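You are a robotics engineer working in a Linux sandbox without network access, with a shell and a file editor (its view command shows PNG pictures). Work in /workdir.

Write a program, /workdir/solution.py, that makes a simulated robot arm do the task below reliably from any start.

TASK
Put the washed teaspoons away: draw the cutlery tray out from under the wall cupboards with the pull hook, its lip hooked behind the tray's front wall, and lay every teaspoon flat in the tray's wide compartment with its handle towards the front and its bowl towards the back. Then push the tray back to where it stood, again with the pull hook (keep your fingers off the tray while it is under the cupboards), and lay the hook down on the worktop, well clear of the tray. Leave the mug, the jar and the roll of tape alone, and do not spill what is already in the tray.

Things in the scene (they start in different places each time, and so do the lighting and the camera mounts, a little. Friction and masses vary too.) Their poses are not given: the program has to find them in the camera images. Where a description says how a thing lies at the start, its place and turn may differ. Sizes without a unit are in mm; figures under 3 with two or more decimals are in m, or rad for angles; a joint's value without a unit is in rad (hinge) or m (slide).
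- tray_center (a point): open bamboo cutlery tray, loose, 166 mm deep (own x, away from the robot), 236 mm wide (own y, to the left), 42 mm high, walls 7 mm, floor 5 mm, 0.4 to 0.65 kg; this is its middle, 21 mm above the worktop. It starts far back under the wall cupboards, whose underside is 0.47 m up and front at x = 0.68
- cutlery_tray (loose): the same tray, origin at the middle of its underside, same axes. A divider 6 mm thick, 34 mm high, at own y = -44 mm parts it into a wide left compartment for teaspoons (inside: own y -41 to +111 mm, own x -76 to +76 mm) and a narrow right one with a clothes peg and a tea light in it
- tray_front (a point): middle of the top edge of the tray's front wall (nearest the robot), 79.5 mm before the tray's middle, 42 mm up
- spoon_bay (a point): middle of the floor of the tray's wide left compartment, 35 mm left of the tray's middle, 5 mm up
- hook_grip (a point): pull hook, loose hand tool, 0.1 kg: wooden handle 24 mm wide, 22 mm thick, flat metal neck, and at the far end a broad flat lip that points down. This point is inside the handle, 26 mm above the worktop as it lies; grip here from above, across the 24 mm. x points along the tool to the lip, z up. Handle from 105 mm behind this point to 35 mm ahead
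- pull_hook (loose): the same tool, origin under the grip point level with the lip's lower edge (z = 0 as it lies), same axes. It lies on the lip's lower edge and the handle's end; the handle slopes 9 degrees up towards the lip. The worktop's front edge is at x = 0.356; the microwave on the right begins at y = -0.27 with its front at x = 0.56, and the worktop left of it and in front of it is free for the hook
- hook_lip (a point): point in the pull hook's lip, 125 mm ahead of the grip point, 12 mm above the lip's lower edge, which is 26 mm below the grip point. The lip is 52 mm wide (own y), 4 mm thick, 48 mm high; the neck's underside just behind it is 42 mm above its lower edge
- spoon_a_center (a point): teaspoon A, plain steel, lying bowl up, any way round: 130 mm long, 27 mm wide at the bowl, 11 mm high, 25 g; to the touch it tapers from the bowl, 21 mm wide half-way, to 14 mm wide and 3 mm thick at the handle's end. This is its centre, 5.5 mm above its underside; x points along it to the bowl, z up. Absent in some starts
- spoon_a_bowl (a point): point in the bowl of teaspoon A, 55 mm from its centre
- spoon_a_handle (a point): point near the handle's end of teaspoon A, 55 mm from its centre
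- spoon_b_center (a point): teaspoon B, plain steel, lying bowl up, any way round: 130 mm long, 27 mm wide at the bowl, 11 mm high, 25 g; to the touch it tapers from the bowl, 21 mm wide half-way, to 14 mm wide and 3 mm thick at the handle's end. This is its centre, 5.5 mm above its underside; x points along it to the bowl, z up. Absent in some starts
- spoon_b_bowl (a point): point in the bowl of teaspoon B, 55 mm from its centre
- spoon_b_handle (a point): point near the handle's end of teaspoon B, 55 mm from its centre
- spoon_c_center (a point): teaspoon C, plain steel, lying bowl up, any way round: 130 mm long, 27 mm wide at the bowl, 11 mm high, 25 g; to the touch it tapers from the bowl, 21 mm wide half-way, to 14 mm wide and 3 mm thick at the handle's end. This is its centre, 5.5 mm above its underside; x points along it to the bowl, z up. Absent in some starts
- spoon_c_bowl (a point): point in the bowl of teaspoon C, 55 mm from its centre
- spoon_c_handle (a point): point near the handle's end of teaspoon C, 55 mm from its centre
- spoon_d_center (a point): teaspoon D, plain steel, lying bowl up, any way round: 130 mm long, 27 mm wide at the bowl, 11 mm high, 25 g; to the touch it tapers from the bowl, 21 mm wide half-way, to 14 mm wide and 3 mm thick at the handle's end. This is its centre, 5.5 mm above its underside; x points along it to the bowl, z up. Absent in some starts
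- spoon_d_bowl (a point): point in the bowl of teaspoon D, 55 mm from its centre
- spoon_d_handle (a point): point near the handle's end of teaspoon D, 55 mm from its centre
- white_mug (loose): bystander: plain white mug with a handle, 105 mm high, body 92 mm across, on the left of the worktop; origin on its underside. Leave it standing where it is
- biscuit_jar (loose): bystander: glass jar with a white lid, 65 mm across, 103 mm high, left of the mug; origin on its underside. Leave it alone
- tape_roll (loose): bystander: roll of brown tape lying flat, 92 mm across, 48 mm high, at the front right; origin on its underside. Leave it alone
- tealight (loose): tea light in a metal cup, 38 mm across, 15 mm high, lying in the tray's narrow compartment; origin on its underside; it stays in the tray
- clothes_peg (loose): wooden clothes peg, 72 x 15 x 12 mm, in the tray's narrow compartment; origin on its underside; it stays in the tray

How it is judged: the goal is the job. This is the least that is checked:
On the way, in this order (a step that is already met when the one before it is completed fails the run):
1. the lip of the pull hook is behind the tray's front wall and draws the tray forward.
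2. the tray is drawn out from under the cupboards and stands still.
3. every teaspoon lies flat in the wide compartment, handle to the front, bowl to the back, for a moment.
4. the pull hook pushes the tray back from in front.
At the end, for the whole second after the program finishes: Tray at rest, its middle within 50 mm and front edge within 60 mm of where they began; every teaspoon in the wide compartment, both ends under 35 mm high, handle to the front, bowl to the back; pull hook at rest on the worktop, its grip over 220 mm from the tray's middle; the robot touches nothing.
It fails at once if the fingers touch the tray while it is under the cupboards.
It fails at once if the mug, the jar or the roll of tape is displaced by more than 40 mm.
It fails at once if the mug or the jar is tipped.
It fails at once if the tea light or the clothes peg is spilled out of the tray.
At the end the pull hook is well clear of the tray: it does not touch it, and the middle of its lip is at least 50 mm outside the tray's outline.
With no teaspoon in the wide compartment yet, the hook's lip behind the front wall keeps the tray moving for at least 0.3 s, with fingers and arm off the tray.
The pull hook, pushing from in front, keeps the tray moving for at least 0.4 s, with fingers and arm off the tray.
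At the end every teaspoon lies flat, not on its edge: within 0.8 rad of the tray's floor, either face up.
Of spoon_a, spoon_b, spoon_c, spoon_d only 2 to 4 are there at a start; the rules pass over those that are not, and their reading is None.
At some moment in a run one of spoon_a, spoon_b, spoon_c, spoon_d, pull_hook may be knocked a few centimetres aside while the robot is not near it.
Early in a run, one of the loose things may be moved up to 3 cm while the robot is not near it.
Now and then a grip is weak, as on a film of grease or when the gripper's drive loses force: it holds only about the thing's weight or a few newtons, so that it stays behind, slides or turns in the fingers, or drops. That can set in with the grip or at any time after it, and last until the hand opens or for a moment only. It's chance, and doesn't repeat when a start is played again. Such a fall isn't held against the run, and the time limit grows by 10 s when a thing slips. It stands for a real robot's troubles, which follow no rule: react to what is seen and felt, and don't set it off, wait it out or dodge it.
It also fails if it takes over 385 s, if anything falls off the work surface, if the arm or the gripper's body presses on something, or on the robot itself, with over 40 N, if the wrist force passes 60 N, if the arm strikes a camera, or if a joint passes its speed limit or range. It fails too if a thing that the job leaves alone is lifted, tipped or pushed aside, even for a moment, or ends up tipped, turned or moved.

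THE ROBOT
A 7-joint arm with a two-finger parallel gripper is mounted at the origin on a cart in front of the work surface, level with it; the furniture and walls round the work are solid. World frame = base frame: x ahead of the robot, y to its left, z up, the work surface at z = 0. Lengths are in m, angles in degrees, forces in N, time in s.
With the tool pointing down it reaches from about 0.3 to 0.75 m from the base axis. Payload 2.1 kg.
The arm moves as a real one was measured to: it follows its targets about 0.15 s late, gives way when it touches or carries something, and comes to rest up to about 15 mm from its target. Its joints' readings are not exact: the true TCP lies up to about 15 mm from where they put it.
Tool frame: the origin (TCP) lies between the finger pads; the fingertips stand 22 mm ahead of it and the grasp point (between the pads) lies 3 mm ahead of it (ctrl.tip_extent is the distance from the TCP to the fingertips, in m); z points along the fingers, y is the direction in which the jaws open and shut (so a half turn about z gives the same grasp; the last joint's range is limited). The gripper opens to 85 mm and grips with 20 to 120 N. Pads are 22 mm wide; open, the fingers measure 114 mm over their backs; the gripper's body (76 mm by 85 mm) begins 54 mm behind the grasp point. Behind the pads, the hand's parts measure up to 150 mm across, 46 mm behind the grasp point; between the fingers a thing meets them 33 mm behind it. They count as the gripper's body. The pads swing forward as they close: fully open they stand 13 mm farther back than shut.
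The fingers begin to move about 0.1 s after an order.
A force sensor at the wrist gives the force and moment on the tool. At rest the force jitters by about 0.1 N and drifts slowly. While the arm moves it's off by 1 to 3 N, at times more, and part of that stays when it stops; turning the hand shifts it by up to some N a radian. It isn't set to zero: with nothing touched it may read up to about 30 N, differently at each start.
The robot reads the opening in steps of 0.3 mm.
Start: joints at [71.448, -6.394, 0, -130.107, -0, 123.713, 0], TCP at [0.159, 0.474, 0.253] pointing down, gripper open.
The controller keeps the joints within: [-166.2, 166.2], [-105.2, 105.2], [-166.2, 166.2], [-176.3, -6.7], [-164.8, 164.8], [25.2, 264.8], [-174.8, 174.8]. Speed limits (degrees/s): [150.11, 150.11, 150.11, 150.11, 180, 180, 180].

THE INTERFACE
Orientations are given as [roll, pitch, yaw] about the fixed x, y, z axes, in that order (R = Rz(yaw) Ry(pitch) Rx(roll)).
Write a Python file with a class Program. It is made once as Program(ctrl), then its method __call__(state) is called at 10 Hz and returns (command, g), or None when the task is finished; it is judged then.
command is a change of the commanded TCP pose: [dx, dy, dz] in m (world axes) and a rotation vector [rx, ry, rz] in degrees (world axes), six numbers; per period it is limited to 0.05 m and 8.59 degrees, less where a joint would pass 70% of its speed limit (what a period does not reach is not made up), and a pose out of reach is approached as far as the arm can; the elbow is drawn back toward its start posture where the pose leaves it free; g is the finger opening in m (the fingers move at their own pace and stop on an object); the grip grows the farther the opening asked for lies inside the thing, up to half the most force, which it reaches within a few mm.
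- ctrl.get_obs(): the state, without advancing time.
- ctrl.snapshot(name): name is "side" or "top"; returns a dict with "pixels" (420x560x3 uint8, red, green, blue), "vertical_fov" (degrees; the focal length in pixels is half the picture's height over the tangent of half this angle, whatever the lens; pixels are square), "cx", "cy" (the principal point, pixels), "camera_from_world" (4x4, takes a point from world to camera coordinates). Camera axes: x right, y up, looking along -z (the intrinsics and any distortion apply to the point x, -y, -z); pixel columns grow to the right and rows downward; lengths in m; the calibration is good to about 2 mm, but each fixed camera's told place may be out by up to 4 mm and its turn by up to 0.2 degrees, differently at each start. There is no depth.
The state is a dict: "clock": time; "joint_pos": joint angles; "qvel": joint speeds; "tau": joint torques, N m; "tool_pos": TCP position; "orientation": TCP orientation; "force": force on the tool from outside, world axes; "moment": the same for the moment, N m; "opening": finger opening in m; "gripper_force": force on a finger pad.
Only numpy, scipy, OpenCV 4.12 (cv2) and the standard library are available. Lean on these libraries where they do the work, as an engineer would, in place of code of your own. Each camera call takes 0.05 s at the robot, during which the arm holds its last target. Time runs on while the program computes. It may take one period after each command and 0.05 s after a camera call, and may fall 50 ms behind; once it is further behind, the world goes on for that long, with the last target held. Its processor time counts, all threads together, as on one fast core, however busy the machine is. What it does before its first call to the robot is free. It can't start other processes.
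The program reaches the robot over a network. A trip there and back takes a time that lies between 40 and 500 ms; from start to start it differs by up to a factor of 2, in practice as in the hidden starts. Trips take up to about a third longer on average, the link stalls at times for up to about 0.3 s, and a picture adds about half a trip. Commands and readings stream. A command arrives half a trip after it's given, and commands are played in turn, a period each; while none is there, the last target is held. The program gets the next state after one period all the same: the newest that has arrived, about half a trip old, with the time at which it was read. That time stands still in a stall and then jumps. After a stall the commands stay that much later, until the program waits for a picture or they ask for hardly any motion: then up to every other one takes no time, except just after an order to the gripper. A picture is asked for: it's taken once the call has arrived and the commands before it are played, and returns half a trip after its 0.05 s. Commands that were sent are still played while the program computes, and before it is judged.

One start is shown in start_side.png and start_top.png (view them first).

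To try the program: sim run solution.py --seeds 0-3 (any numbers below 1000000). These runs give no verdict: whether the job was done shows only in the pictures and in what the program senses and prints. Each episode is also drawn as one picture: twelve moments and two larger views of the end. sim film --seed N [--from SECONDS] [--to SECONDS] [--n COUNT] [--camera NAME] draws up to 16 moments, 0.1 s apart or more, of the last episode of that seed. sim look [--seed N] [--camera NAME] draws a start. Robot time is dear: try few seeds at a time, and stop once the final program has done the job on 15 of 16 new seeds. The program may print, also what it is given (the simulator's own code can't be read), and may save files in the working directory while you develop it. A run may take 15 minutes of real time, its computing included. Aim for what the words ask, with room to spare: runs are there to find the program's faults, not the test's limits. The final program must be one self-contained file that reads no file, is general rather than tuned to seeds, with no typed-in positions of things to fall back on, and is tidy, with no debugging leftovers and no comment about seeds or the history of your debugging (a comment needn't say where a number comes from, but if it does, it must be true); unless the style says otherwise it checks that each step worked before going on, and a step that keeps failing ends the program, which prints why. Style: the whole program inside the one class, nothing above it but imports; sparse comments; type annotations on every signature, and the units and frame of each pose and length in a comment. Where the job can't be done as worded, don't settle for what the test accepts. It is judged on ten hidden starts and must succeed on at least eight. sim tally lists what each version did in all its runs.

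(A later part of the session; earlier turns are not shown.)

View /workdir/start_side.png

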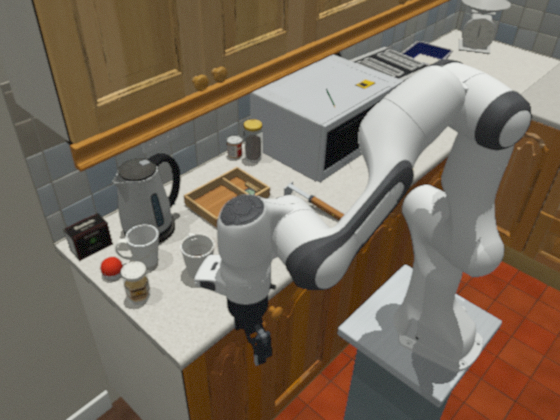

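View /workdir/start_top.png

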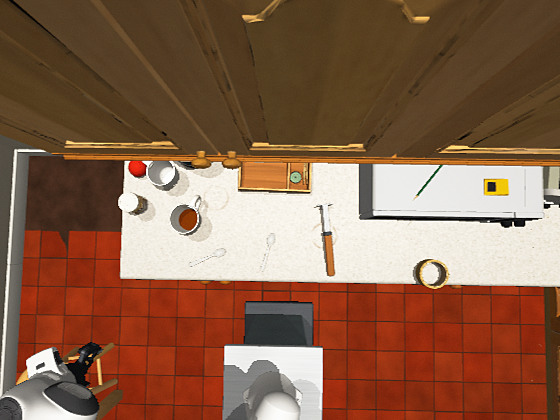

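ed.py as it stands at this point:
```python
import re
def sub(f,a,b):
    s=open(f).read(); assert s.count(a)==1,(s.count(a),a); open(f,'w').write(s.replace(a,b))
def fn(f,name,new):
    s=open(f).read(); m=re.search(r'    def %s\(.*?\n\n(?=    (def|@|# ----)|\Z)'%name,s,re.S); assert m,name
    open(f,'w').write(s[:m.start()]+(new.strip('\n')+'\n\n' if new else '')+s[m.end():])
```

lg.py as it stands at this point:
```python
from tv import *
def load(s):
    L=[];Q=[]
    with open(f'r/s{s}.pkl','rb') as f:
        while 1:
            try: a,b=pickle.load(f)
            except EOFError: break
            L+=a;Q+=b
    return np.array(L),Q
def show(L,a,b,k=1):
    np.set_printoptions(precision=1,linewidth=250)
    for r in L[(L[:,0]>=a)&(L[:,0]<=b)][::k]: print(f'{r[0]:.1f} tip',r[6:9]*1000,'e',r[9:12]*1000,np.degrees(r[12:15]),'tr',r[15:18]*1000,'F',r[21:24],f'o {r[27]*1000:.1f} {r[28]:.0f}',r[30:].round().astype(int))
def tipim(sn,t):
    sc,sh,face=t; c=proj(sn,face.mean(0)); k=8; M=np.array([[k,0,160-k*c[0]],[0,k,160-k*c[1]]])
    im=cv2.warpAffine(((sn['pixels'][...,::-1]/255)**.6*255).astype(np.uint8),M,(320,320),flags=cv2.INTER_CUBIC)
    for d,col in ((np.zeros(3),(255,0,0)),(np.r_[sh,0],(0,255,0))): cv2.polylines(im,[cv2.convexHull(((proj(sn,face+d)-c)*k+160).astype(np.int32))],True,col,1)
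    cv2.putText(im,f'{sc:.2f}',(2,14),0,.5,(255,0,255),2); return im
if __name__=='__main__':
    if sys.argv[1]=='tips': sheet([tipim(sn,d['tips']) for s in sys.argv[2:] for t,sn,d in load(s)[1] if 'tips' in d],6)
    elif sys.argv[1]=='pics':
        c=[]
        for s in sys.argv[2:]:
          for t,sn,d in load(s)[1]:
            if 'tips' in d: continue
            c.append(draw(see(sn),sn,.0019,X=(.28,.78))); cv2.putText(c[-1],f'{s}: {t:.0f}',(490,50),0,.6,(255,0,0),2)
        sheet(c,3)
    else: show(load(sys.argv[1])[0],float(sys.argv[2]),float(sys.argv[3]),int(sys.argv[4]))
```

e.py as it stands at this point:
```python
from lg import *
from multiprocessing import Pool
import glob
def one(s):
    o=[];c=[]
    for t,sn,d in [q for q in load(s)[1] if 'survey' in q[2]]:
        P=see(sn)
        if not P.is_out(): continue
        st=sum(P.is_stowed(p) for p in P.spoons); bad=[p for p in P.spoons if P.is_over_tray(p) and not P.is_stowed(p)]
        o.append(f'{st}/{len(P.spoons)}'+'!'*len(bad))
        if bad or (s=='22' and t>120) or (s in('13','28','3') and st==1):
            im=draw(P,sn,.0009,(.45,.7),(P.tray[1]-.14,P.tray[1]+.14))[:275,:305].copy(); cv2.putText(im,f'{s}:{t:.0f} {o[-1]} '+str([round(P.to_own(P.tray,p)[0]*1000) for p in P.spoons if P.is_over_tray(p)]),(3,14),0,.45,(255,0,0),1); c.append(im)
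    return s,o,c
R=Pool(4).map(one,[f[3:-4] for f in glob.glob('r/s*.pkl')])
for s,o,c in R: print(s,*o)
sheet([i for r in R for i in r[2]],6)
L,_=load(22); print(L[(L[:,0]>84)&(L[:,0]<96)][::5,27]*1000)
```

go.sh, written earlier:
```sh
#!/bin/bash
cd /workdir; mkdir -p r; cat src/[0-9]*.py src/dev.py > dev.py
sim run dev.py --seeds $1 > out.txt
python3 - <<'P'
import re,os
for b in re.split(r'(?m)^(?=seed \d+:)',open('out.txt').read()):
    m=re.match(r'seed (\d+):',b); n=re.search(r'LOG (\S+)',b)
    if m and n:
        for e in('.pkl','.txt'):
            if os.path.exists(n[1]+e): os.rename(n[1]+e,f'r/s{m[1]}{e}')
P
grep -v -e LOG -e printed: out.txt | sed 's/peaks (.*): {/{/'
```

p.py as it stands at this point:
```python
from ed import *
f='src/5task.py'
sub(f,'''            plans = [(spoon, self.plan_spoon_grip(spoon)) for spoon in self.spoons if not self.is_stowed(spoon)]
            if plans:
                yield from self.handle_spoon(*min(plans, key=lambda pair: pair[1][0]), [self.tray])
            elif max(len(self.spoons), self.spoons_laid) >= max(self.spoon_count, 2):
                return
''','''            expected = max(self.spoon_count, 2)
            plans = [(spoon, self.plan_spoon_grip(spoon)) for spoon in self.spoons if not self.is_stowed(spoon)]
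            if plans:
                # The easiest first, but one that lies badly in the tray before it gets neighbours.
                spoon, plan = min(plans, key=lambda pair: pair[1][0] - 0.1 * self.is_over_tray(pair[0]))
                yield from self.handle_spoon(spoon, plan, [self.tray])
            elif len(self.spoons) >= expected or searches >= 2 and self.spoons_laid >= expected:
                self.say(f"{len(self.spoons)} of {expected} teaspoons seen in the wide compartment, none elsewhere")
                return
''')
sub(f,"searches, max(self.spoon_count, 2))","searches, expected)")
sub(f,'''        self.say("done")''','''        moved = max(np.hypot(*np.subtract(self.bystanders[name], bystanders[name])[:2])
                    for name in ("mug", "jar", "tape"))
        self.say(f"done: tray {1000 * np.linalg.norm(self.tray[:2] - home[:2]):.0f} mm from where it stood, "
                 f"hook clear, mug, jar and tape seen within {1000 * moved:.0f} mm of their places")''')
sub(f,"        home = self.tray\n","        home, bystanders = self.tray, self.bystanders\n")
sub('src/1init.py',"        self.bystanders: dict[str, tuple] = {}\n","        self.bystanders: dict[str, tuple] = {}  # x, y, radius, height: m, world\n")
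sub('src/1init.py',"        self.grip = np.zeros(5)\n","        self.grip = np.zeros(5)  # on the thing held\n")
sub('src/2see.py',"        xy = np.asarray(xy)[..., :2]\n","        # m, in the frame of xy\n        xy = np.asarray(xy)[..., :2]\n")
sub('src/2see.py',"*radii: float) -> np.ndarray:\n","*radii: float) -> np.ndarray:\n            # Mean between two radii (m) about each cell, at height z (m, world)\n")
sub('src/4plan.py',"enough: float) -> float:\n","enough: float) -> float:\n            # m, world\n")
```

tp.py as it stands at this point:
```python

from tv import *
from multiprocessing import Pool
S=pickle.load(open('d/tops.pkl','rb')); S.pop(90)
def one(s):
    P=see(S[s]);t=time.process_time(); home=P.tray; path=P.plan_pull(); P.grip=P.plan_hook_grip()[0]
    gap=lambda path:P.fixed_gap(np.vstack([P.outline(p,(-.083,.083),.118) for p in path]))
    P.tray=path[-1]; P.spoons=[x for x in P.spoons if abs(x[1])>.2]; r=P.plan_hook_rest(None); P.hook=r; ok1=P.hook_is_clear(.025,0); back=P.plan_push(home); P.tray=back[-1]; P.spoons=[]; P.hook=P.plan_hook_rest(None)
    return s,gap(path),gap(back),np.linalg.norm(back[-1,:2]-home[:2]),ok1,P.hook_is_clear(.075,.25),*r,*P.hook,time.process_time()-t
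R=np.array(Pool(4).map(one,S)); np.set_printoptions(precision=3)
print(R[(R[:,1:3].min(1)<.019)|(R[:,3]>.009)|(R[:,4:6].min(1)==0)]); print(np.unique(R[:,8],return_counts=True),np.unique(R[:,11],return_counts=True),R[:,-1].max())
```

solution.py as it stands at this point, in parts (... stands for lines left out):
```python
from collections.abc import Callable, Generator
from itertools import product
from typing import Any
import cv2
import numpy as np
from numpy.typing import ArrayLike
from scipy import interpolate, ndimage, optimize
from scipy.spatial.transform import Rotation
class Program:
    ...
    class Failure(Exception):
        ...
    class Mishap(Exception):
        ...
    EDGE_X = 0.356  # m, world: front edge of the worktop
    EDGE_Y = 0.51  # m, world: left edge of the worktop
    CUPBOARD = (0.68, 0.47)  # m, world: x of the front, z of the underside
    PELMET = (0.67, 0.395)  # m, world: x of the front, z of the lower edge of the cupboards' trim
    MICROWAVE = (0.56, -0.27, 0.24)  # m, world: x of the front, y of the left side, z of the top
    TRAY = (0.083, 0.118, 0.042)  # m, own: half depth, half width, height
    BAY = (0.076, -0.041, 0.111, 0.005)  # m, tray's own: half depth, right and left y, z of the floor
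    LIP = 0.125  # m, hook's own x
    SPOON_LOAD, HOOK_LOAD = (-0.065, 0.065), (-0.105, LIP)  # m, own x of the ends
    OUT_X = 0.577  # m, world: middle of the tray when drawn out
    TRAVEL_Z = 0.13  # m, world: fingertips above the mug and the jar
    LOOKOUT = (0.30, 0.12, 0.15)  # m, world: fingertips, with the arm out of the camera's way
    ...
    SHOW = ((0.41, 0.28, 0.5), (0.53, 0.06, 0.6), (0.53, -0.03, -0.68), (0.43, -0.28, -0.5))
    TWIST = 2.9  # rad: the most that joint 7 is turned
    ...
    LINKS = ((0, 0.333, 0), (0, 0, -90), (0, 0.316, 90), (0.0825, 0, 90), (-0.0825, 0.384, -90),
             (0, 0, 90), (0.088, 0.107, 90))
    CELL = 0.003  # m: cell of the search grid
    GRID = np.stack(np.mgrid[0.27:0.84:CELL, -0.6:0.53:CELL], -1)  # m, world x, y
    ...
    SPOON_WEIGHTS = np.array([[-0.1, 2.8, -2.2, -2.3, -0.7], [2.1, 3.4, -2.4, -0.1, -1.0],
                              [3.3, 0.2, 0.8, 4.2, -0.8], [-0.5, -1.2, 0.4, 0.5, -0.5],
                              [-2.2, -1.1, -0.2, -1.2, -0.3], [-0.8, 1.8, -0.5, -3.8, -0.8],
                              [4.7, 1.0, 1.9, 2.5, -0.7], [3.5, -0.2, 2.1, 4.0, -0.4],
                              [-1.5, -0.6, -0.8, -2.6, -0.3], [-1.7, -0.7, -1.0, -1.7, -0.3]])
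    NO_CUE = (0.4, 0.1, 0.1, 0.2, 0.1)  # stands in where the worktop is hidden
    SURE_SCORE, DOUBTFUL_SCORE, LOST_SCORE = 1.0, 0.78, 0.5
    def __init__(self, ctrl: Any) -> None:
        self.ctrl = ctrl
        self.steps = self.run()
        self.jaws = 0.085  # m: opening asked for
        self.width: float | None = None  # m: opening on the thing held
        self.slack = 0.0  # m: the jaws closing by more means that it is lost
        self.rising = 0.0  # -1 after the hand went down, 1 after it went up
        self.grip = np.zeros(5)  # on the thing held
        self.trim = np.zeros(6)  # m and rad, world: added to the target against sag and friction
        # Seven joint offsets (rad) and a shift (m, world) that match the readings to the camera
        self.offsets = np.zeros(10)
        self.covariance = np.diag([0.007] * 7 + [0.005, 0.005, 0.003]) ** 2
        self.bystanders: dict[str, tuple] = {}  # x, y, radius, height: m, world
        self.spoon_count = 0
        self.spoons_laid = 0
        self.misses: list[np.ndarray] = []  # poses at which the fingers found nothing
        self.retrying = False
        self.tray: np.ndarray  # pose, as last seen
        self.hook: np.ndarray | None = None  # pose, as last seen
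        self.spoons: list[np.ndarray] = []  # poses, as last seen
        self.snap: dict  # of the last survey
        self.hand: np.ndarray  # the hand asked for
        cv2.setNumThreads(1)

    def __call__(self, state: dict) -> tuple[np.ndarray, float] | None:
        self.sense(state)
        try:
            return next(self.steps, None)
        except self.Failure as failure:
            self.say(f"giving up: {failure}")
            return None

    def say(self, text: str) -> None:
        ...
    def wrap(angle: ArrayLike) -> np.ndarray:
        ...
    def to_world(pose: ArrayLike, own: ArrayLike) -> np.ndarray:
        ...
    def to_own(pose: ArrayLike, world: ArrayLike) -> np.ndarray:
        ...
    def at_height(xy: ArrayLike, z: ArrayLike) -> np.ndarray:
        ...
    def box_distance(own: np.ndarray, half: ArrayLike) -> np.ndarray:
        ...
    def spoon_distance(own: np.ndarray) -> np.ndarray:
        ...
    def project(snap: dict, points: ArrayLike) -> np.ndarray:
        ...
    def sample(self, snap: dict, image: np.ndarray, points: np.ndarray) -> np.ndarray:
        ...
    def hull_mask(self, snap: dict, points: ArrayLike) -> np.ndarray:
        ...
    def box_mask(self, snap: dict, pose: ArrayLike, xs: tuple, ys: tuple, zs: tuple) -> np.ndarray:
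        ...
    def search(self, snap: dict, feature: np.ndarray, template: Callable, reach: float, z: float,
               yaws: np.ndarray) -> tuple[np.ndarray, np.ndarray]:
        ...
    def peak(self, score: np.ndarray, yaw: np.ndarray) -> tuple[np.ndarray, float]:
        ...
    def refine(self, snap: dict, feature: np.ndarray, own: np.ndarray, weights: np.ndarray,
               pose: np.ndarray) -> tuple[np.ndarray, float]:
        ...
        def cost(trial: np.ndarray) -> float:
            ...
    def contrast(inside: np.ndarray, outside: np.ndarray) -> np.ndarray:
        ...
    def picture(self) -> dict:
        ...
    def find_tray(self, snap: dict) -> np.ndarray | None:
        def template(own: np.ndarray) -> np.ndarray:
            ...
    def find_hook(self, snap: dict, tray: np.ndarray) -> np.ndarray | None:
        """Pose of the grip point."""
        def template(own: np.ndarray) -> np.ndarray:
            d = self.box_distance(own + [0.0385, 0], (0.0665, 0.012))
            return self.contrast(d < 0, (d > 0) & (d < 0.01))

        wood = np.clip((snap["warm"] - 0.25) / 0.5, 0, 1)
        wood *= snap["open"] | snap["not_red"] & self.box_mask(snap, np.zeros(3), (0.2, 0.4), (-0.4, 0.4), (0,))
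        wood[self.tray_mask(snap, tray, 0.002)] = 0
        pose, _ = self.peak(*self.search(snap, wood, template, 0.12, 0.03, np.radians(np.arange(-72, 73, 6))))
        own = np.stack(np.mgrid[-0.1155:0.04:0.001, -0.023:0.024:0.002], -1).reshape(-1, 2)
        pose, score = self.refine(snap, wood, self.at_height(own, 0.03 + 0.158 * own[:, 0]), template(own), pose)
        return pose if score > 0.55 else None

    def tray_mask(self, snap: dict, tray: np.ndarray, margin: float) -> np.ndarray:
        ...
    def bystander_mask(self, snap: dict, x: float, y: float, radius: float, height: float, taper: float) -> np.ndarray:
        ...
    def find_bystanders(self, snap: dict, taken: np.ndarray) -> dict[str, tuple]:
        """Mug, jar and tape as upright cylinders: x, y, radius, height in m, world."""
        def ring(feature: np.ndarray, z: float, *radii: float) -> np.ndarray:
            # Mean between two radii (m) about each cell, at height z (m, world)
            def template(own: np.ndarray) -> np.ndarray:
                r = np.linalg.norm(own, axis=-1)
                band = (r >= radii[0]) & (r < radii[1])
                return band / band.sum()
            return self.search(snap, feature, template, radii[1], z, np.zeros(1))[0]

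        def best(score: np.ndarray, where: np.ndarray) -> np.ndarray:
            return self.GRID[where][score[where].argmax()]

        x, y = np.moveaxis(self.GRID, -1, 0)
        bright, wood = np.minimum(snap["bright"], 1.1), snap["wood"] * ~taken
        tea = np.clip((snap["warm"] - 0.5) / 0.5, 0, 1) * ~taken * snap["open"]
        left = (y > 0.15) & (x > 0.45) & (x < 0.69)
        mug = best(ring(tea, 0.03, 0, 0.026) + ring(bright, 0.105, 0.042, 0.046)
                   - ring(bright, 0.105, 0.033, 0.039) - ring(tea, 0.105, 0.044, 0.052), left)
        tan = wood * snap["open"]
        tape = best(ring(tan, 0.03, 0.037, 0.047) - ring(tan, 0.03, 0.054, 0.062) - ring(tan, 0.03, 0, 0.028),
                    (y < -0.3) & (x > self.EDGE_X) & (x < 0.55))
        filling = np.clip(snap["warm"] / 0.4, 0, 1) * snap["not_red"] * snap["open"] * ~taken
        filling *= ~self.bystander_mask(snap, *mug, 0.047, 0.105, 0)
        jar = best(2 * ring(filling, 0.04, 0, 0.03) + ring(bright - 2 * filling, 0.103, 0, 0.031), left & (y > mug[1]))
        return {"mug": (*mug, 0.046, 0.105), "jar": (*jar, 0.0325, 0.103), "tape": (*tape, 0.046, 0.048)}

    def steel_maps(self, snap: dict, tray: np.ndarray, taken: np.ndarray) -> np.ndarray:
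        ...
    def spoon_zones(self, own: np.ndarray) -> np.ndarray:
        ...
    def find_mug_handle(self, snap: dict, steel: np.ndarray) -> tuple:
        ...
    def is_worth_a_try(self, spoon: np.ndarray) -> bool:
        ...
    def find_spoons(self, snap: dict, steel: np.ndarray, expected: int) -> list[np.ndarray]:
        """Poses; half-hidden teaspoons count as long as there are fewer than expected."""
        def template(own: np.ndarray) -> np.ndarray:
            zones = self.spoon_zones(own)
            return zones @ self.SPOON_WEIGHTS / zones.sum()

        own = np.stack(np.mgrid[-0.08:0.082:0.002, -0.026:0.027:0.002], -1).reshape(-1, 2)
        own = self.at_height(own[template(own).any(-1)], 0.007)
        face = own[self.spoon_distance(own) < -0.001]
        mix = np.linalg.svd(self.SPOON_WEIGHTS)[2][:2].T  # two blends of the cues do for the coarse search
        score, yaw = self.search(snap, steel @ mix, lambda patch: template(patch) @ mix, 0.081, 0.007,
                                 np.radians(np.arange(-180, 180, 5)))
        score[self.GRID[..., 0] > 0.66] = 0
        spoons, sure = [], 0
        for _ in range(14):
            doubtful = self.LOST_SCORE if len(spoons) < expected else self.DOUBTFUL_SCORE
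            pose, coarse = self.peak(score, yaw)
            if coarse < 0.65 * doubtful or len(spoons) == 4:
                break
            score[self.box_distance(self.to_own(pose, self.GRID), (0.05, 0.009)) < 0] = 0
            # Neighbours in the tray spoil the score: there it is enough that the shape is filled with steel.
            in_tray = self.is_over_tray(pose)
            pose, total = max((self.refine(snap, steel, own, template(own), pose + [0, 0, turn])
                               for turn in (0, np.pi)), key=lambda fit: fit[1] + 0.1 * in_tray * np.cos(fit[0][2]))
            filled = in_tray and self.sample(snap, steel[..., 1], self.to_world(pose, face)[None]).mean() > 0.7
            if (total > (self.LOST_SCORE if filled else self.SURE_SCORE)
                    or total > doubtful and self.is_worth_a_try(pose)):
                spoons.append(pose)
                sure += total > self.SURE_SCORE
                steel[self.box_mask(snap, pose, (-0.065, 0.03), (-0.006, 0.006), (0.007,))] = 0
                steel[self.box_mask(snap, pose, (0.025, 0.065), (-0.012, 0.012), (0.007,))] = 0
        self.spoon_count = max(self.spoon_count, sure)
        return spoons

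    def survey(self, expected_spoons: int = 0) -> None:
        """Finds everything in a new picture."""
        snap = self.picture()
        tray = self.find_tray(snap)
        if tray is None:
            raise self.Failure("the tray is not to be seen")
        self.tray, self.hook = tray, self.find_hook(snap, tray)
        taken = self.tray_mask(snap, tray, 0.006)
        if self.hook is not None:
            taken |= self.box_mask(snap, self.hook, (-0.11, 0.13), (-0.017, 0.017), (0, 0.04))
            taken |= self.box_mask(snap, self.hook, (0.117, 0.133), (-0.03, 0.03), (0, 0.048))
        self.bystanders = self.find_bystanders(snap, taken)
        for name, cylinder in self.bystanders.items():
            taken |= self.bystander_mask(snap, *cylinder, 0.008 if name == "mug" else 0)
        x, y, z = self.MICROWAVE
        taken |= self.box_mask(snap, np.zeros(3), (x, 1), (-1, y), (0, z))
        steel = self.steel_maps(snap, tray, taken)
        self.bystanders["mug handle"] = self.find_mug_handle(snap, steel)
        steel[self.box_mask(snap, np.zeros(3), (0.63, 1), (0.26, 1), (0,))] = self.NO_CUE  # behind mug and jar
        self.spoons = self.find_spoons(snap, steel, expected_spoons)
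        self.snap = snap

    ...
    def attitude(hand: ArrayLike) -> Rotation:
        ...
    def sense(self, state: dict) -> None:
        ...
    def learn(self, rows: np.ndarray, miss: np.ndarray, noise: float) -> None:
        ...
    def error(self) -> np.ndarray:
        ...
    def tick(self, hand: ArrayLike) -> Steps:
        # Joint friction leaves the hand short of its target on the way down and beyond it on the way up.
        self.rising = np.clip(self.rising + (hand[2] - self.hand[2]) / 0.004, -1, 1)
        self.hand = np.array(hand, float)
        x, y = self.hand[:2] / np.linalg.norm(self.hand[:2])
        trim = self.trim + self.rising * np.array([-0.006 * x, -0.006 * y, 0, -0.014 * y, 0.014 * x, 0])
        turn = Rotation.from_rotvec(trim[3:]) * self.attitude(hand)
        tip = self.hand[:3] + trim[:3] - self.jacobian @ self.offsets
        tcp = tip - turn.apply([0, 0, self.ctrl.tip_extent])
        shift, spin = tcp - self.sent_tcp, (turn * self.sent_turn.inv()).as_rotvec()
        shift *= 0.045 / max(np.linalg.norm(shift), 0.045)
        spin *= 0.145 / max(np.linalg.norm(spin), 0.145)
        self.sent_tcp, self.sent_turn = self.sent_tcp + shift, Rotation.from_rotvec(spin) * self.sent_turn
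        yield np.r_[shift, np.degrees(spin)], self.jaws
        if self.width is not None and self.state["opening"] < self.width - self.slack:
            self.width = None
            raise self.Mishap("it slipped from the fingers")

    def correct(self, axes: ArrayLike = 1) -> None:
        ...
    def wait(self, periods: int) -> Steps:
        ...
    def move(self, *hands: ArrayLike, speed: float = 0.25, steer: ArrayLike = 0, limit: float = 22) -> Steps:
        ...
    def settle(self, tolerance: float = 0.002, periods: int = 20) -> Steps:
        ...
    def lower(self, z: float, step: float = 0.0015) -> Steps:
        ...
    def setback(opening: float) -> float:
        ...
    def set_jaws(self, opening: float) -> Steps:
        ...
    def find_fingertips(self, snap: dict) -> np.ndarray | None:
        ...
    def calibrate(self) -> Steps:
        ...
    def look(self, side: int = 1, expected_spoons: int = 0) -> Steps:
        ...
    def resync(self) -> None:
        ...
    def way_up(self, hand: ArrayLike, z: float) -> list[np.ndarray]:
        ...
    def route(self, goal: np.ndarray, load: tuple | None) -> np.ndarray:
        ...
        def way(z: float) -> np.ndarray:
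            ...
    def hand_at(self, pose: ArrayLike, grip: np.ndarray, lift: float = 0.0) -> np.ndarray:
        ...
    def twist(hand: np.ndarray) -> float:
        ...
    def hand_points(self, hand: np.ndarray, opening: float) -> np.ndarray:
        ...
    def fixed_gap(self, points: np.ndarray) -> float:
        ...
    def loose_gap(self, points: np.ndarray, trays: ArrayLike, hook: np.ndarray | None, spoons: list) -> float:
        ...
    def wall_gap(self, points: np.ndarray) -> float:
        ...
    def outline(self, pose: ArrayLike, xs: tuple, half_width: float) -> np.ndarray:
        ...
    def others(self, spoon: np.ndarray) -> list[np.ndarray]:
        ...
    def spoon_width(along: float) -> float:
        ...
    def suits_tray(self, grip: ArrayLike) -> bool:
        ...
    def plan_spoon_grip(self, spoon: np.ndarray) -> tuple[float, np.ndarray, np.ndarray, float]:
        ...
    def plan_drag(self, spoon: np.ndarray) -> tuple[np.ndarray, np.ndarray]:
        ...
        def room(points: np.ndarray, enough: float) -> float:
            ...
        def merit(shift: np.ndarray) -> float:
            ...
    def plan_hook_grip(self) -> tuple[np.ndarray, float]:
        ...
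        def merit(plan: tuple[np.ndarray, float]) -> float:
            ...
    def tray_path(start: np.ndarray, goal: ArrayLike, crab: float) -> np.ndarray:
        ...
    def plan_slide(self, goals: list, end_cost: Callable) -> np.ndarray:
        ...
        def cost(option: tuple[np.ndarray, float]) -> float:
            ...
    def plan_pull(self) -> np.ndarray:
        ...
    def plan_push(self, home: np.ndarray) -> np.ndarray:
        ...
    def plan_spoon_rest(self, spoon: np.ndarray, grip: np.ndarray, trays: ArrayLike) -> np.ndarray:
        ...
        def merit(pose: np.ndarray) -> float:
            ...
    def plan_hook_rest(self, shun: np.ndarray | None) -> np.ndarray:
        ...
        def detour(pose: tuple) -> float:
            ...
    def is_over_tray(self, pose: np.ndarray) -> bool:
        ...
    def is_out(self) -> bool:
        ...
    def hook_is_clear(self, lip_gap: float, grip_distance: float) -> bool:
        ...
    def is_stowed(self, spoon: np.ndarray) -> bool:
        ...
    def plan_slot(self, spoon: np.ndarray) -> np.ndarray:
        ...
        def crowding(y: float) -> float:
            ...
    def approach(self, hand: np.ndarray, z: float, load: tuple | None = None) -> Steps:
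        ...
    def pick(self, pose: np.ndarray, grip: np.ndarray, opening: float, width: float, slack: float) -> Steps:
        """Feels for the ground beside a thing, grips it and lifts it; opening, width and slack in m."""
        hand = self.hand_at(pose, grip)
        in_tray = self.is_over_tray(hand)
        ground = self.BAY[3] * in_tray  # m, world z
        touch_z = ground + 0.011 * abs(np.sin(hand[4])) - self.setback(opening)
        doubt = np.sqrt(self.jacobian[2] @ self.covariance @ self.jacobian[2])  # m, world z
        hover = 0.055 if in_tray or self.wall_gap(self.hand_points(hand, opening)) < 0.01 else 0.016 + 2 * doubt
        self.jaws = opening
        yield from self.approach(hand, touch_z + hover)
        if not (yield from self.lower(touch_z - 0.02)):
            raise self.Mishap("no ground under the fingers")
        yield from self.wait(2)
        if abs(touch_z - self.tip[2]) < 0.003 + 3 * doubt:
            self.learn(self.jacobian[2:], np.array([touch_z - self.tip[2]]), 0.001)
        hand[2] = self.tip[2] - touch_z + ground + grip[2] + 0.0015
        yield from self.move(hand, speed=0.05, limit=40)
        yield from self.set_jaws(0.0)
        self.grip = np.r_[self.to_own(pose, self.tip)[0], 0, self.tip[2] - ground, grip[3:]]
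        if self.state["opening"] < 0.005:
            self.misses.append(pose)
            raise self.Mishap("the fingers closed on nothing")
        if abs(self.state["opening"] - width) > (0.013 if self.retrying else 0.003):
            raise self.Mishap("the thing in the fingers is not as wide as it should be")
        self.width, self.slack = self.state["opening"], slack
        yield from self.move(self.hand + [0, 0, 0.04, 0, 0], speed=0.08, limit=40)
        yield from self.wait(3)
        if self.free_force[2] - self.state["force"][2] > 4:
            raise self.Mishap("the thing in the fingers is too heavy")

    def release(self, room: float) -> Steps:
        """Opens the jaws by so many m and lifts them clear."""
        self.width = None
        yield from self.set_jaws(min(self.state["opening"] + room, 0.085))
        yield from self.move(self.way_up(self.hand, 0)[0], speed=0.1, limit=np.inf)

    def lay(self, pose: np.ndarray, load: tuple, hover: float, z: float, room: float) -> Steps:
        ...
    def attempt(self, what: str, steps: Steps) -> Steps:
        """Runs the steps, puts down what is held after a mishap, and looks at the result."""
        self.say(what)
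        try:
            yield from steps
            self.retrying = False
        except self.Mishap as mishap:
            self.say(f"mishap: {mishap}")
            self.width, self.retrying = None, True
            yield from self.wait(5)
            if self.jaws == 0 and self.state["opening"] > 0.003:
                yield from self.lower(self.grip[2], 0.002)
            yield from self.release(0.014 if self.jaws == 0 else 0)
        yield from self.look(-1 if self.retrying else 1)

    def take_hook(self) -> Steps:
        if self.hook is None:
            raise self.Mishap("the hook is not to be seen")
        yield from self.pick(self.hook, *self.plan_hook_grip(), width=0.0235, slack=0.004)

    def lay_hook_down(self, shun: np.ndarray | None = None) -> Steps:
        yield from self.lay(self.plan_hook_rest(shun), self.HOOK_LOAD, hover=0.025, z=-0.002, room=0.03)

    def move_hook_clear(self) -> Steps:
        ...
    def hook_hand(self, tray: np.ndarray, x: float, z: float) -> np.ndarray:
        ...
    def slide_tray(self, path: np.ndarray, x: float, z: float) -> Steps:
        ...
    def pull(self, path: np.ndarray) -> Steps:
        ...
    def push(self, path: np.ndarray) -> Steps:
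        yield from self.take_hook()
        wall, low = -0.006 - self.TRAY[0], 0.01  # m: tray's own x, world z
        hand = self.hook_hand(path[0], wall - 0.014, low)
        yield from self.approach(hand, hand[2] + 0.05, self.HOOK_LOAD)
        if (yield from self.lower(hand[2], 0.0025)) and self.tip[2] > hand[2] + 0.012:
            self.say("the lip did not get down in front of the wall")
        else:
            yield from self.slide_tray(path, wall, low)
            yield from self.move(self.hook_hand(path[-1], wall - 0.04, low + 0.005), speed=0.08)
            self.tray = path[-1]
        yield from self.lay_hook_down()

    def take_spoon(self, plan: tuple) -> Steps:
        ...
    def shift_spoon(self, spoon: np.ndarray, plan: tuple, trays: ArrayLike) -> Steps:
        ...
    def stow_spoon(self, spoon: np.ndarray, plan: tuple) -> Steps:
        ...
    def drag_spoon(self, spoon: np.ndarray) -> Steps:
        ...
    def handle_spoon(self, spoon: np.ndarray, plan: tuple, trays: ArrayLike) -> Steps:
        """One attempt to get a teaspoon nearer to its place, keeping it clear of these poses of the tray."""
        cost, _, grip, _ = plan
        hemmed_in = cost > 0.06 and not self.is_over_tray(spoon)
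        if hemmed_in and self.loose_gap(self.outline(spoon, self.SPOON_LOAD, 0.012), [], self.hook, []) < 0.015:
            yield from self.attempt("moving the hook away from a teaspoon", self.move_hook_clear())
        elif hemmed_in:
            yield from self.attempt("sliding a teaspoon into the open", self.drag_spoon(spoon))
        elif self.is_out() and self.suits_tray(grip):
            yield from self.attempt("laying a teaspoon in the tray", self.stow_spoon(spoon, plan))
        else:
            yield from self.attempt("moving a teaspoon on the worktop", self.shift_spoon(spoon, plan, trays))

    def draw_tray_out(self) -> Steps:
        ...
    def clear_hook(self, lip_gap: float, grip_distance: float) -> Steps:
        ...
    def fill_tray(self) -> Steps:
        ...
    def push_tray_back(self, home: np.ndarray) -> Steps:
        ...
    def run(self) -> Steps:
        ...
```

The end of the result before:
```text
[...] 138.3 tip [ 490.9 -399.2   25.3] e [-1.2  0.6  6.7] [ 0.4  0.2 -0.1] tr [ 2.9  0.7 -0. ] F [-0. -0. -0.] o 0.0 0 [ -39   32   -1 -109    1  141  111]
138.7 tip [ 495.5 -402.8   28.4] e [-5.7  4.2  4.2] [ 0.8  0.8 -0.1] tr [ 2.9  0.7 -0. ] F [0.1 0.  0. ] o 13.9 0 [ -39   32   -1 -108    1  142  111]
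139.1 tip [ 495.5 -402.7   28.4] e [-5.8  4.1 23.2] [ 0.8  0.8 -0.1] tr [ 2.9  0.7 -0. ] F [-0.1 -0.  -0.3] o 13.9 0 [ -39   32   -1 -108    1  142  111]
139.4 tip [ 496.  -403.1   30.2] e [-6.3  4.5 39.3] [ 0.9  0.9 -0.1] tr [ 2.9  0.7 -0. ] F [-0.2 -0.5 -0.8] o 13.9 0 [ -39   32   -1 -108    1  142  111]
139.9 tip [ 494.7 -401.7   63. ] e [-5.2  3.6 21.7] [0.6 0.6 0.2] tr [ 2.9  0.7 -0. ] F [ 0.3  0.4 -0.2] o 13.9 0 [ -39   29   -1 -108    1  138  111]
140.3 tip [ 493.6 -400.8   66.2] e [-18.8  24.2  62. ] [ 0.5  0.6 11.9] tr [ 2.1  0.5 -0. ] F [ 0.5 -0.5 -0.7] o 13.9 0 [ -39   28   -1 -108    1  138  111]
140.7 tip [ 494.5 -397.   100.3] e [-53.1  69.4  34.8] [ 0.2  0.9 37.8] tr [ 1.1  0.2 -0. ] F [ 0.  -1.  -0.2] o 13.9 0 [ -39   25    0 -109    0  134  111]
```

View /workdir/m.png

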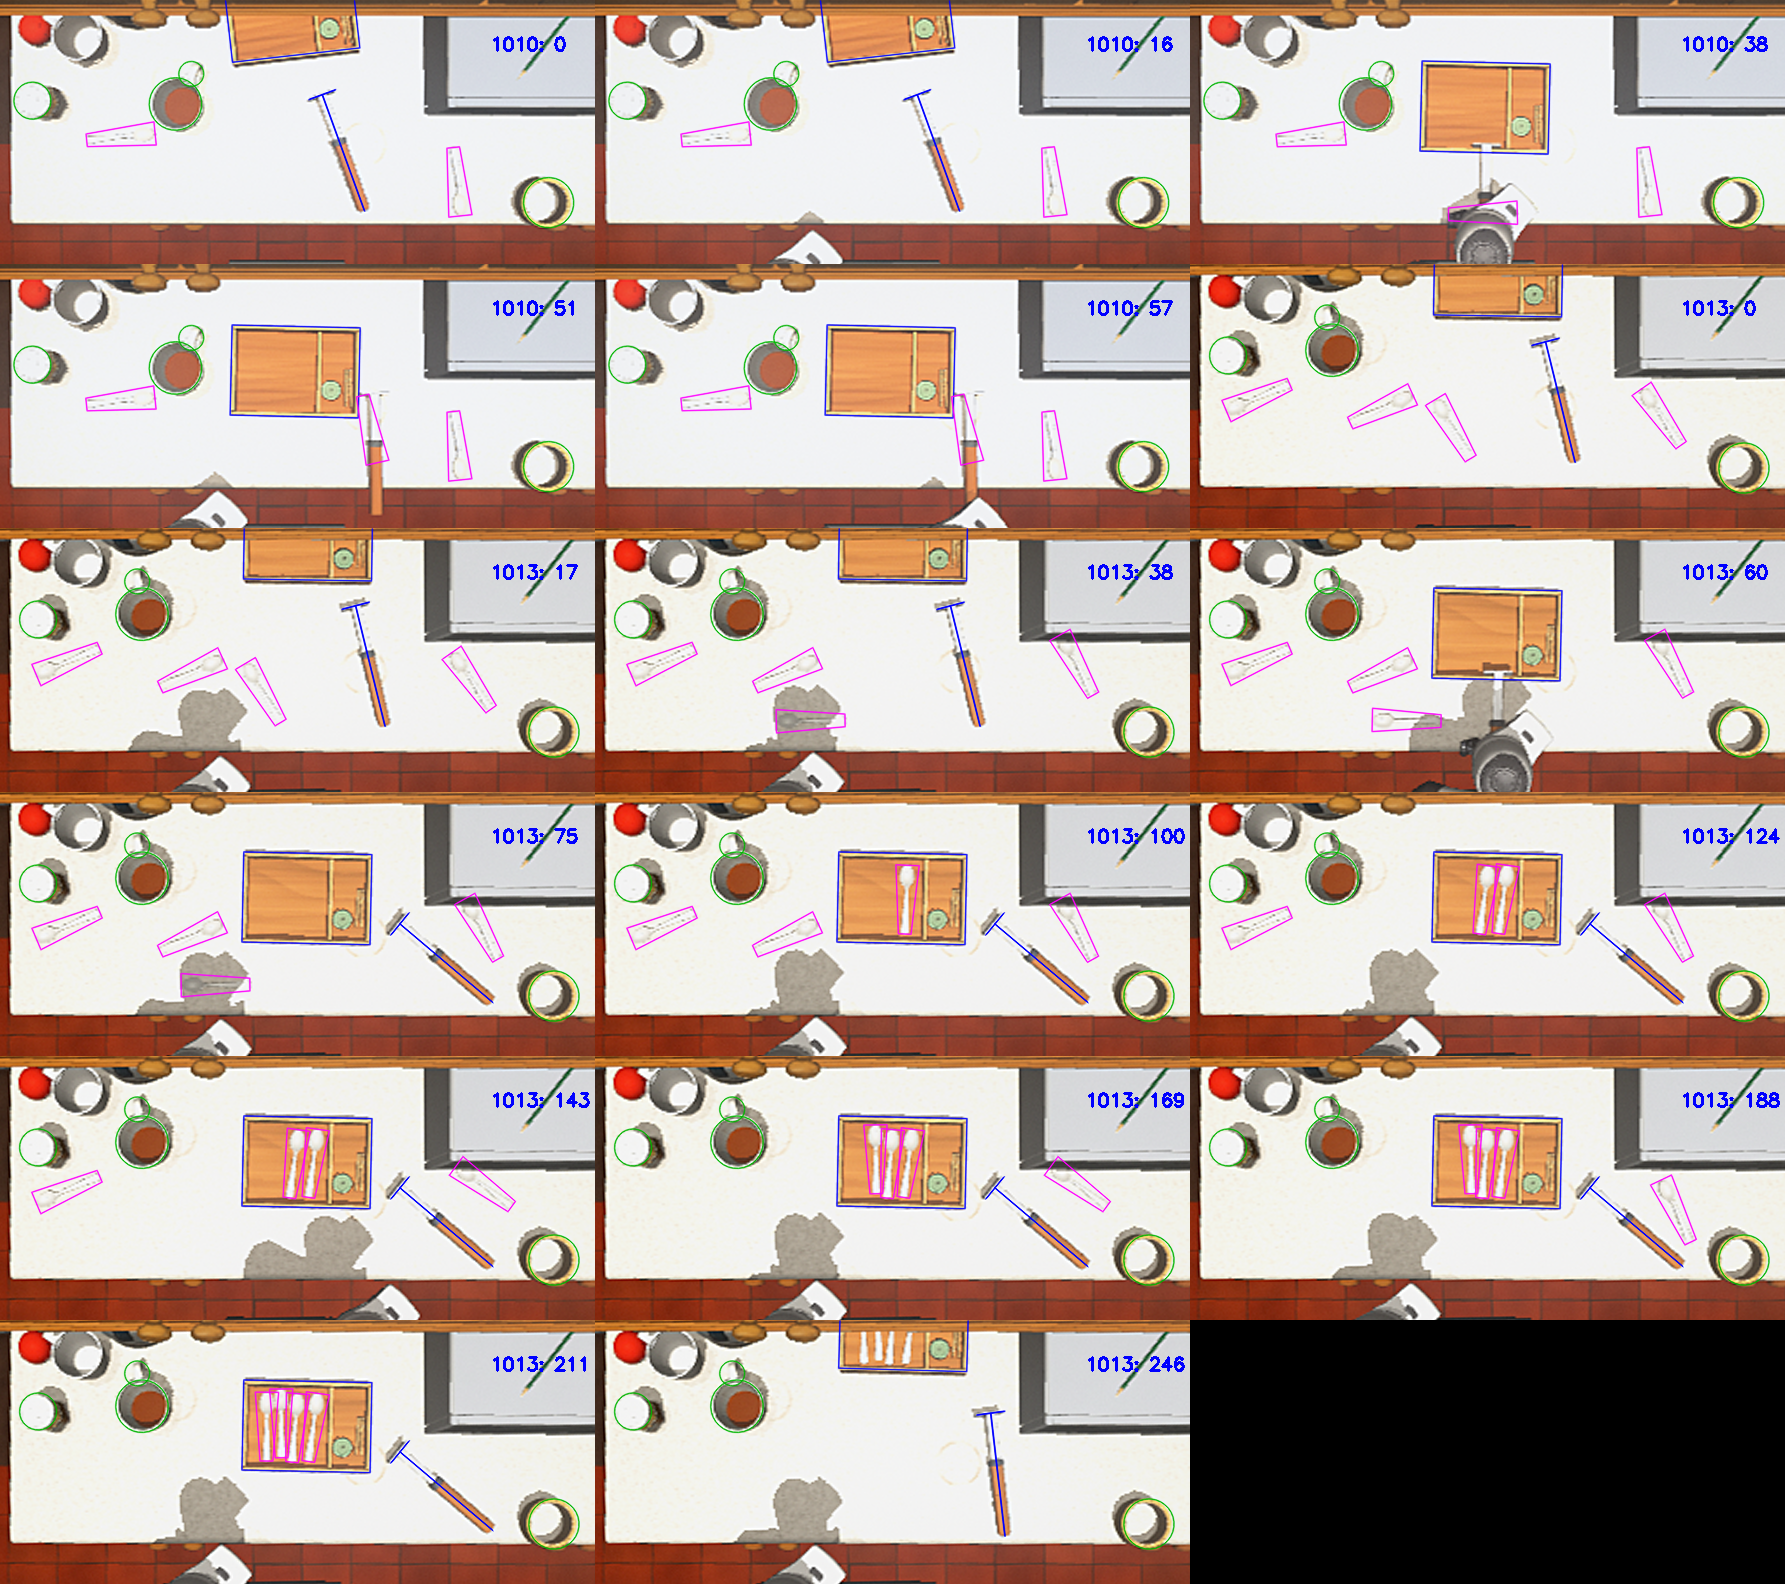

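```bash
cd /workdir; cat > p.py <<'E'
from ed import *
f='src/2see.py'
sub(f,'''        wood *= snap["open"] | snap["not_red"] & self.box_mask(snap, np.zeros(3), (0.2, 0.4), (-0.4, 0.4), (0,))
''','''        # Where the handle overhangs the worktop it is told from the red floor by its green.
        floor = self.box_mask(snap, np.zeros(3), (0.24, 0.4), (-0.5, 0.5), (0,)) & ~snap["open"]
        green = snap["pixels"][..., 1]
        wood *= snap["open"] | floor & (green > np.median(green[floor]) + 25)
''')
sub(f,'''        pose, _ = self.peak(*self.search(snap, wood, template, 0.12, 0.03, np.radians(np.arange(-72, 73, 6))))
''','''        yaws = self.hook_yaw + np.radians(np.arange(-78, 79, 6))
        pose, _ = self.peak(*self.search(snap, wood, template, 0.12, 0.03, yaws))
''')
sub(f,"score > 0.55 else","score > 0.45 else")
sub(f,'''        if self.hook is not None:
''','''        if self.hook is not None:
            self.hook_yaw = self.hook[2]
''')
sub(f,"        self.spoon_count = max(self.spoon_count, sure)\n","        if self.hook is not None:  # else its neck may have passed for a teaspoon\n            self.spoon_count = max(self.spoon_count, sure)\n")
sub(f,"(y > 0.15)","(y > 0.1)")
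f='src/1init.py'
sub(f,"        self.spoons: list","        self.hook_yaw = 0.0  # rad, world: about where its lip points\n        self.spoons: list")
sub(f,"        self.retrying = False\n","        self.mishaps_in_a_row = 0\n")
sub(f,"poses at which the fingers found nothing","poses at which a grip did not work")
sub(f,"except self.Failure as","except (self.Failure, self.Mishap) as")
f='src/5task.py'
sub(f,"0.013 if self.retrying else","0.013 if self.mishaps_in_a_row else")
sub(f,"self.retrying = False","self.mishaps_in_a_row = 0")
sub(f,"self.width, self.retrying = None, True","self.width = None\n            self.mishaps_in_a_row += 1")
sub(f,"self.look(-1 if self.retrying else 1)","self.look((-1) ** self.mishaps_in_a_row)")
sub(f,'''            raise self.Mishap("the thing in the fingers is too heavy")''','''            self.misses.append(pose)
            raise self.Mishap("the thing in the fingers is caught or too heavy")''')
sub(f,'''        yield from self.lay(self.plan_hook_rest(shun), self''','''        rest = self.plan_hook_rest(shun)
        self.hook_yaw = rest[2]
        yield from self.lay(rest, self''')
sub(f,'''width=0.0235, slack=0.004)
''','''width=0.0235, slack=0.004)
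        self.hook_yaw /= 2  # should it drop, it lies between this yaw and the tray's
''')
sub(f,'''        hemmed_in = cost > 0.06 and not self.is_over_tray(spoon)
''','''        overhung = self.fixed_gap(self.outline(spoon, self.SPOON_LOAD, 0.006)) < 0.002
        stubborn = sum(np.linalg.norm(spoon[:2] - miss[:2]) < 0.03 for miss in self.misses) >= 2
        hemmed_in = (cost > 0.06 or overhung or stubborn) and not self.is_over_tray(spoon)
''')
sub(f,"-0.006 - self.TRAY[0]","-0.009 - self.TRAY[0]");sub(f,"wall - 0.014","wall - 0.011")
E
python3 p.py; cat src/[0-9]*.py > solution.py; awk 'length>120{print FNR": "length}' solution.py
cat > e.py <<'E'
from lg import *
from multiprocessing import Pool
for t,sn,d in load(1010)[1][-2:]: P=see(sn); print(P.hook,len(P.spoons))
S=pickle.load(open('d/tops.pkl','rb')); S.pop(90)
def one(s):
    P=see(S[s]); return s,P.hook is None,len(P.spoons),sum(P.fixed_gap(P.outline(x,P.SPOON_LOAD,.006))<.002 for x in P.spoons),P.bystanders['mug'][1]<.16
R=np.array(Pool(4).map(one,S)); print(R[:,1:].sum(0),R[R[:,3:].any(1)])
E
OMP_NUM_THREADS=1 python3 e.py; ./go.sh 1010,1013 | grep -v drawn
```

```text
[ 0.41 -0.18  0.06] 2
[ 0.43 -0.18  0.07] 2
[  0 343   1   1] [[41  0  3  1  0]
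 [98  0  2  0  1]]
seed 1010: ran (136.22 s, 6.25 s of it while the program computed)
  {'wrist_N': 13.33, 'joint_speed': 0.5}
     17.8 s  drawing the tray out
     51.1 s  laying a teaspoon in the tray
     77.9 s  laying a teaspoon in the tray
    100.4 s  2 of 2 teaspoons seen in the wide compartment, none elsewhere
    100.4 s  pushing the tray back
    134.7 s  done: tray 2 mm from where it stood, hook clear, mug, jar and tape seen within 0 mm of their places
seed 1013: ran (241.87 s, 11.42 s of it while the program computed)
  {'wrist_N': 13.58, 'joint_speed': 0.57}
     18.1 s  moving a teaspoon on the worktop
     39.2 s  drawing the tray out
     76.4 s  laying a teaspoon in the tray
     99.6 s  laying a teaspoon in the tray
    124.9 s  sliding a teaspoon into the open
    142.6 s  laying a teaspoon in the tray
    167.0 s  laying a teaspoon in the tray
    190.4 s  4 of 4 teaspoons seen in the wide compartment, none elsewhere
    190.4 s  pushing the tray back
    200.6 s  mishap: it slipped from the fingers
    206.0 s  pushing the tray back
    240.3 s  done: tray 3 mm from where it stood, hook clear, mug, jar and tape seen within 0 mm of their places
2 run
```

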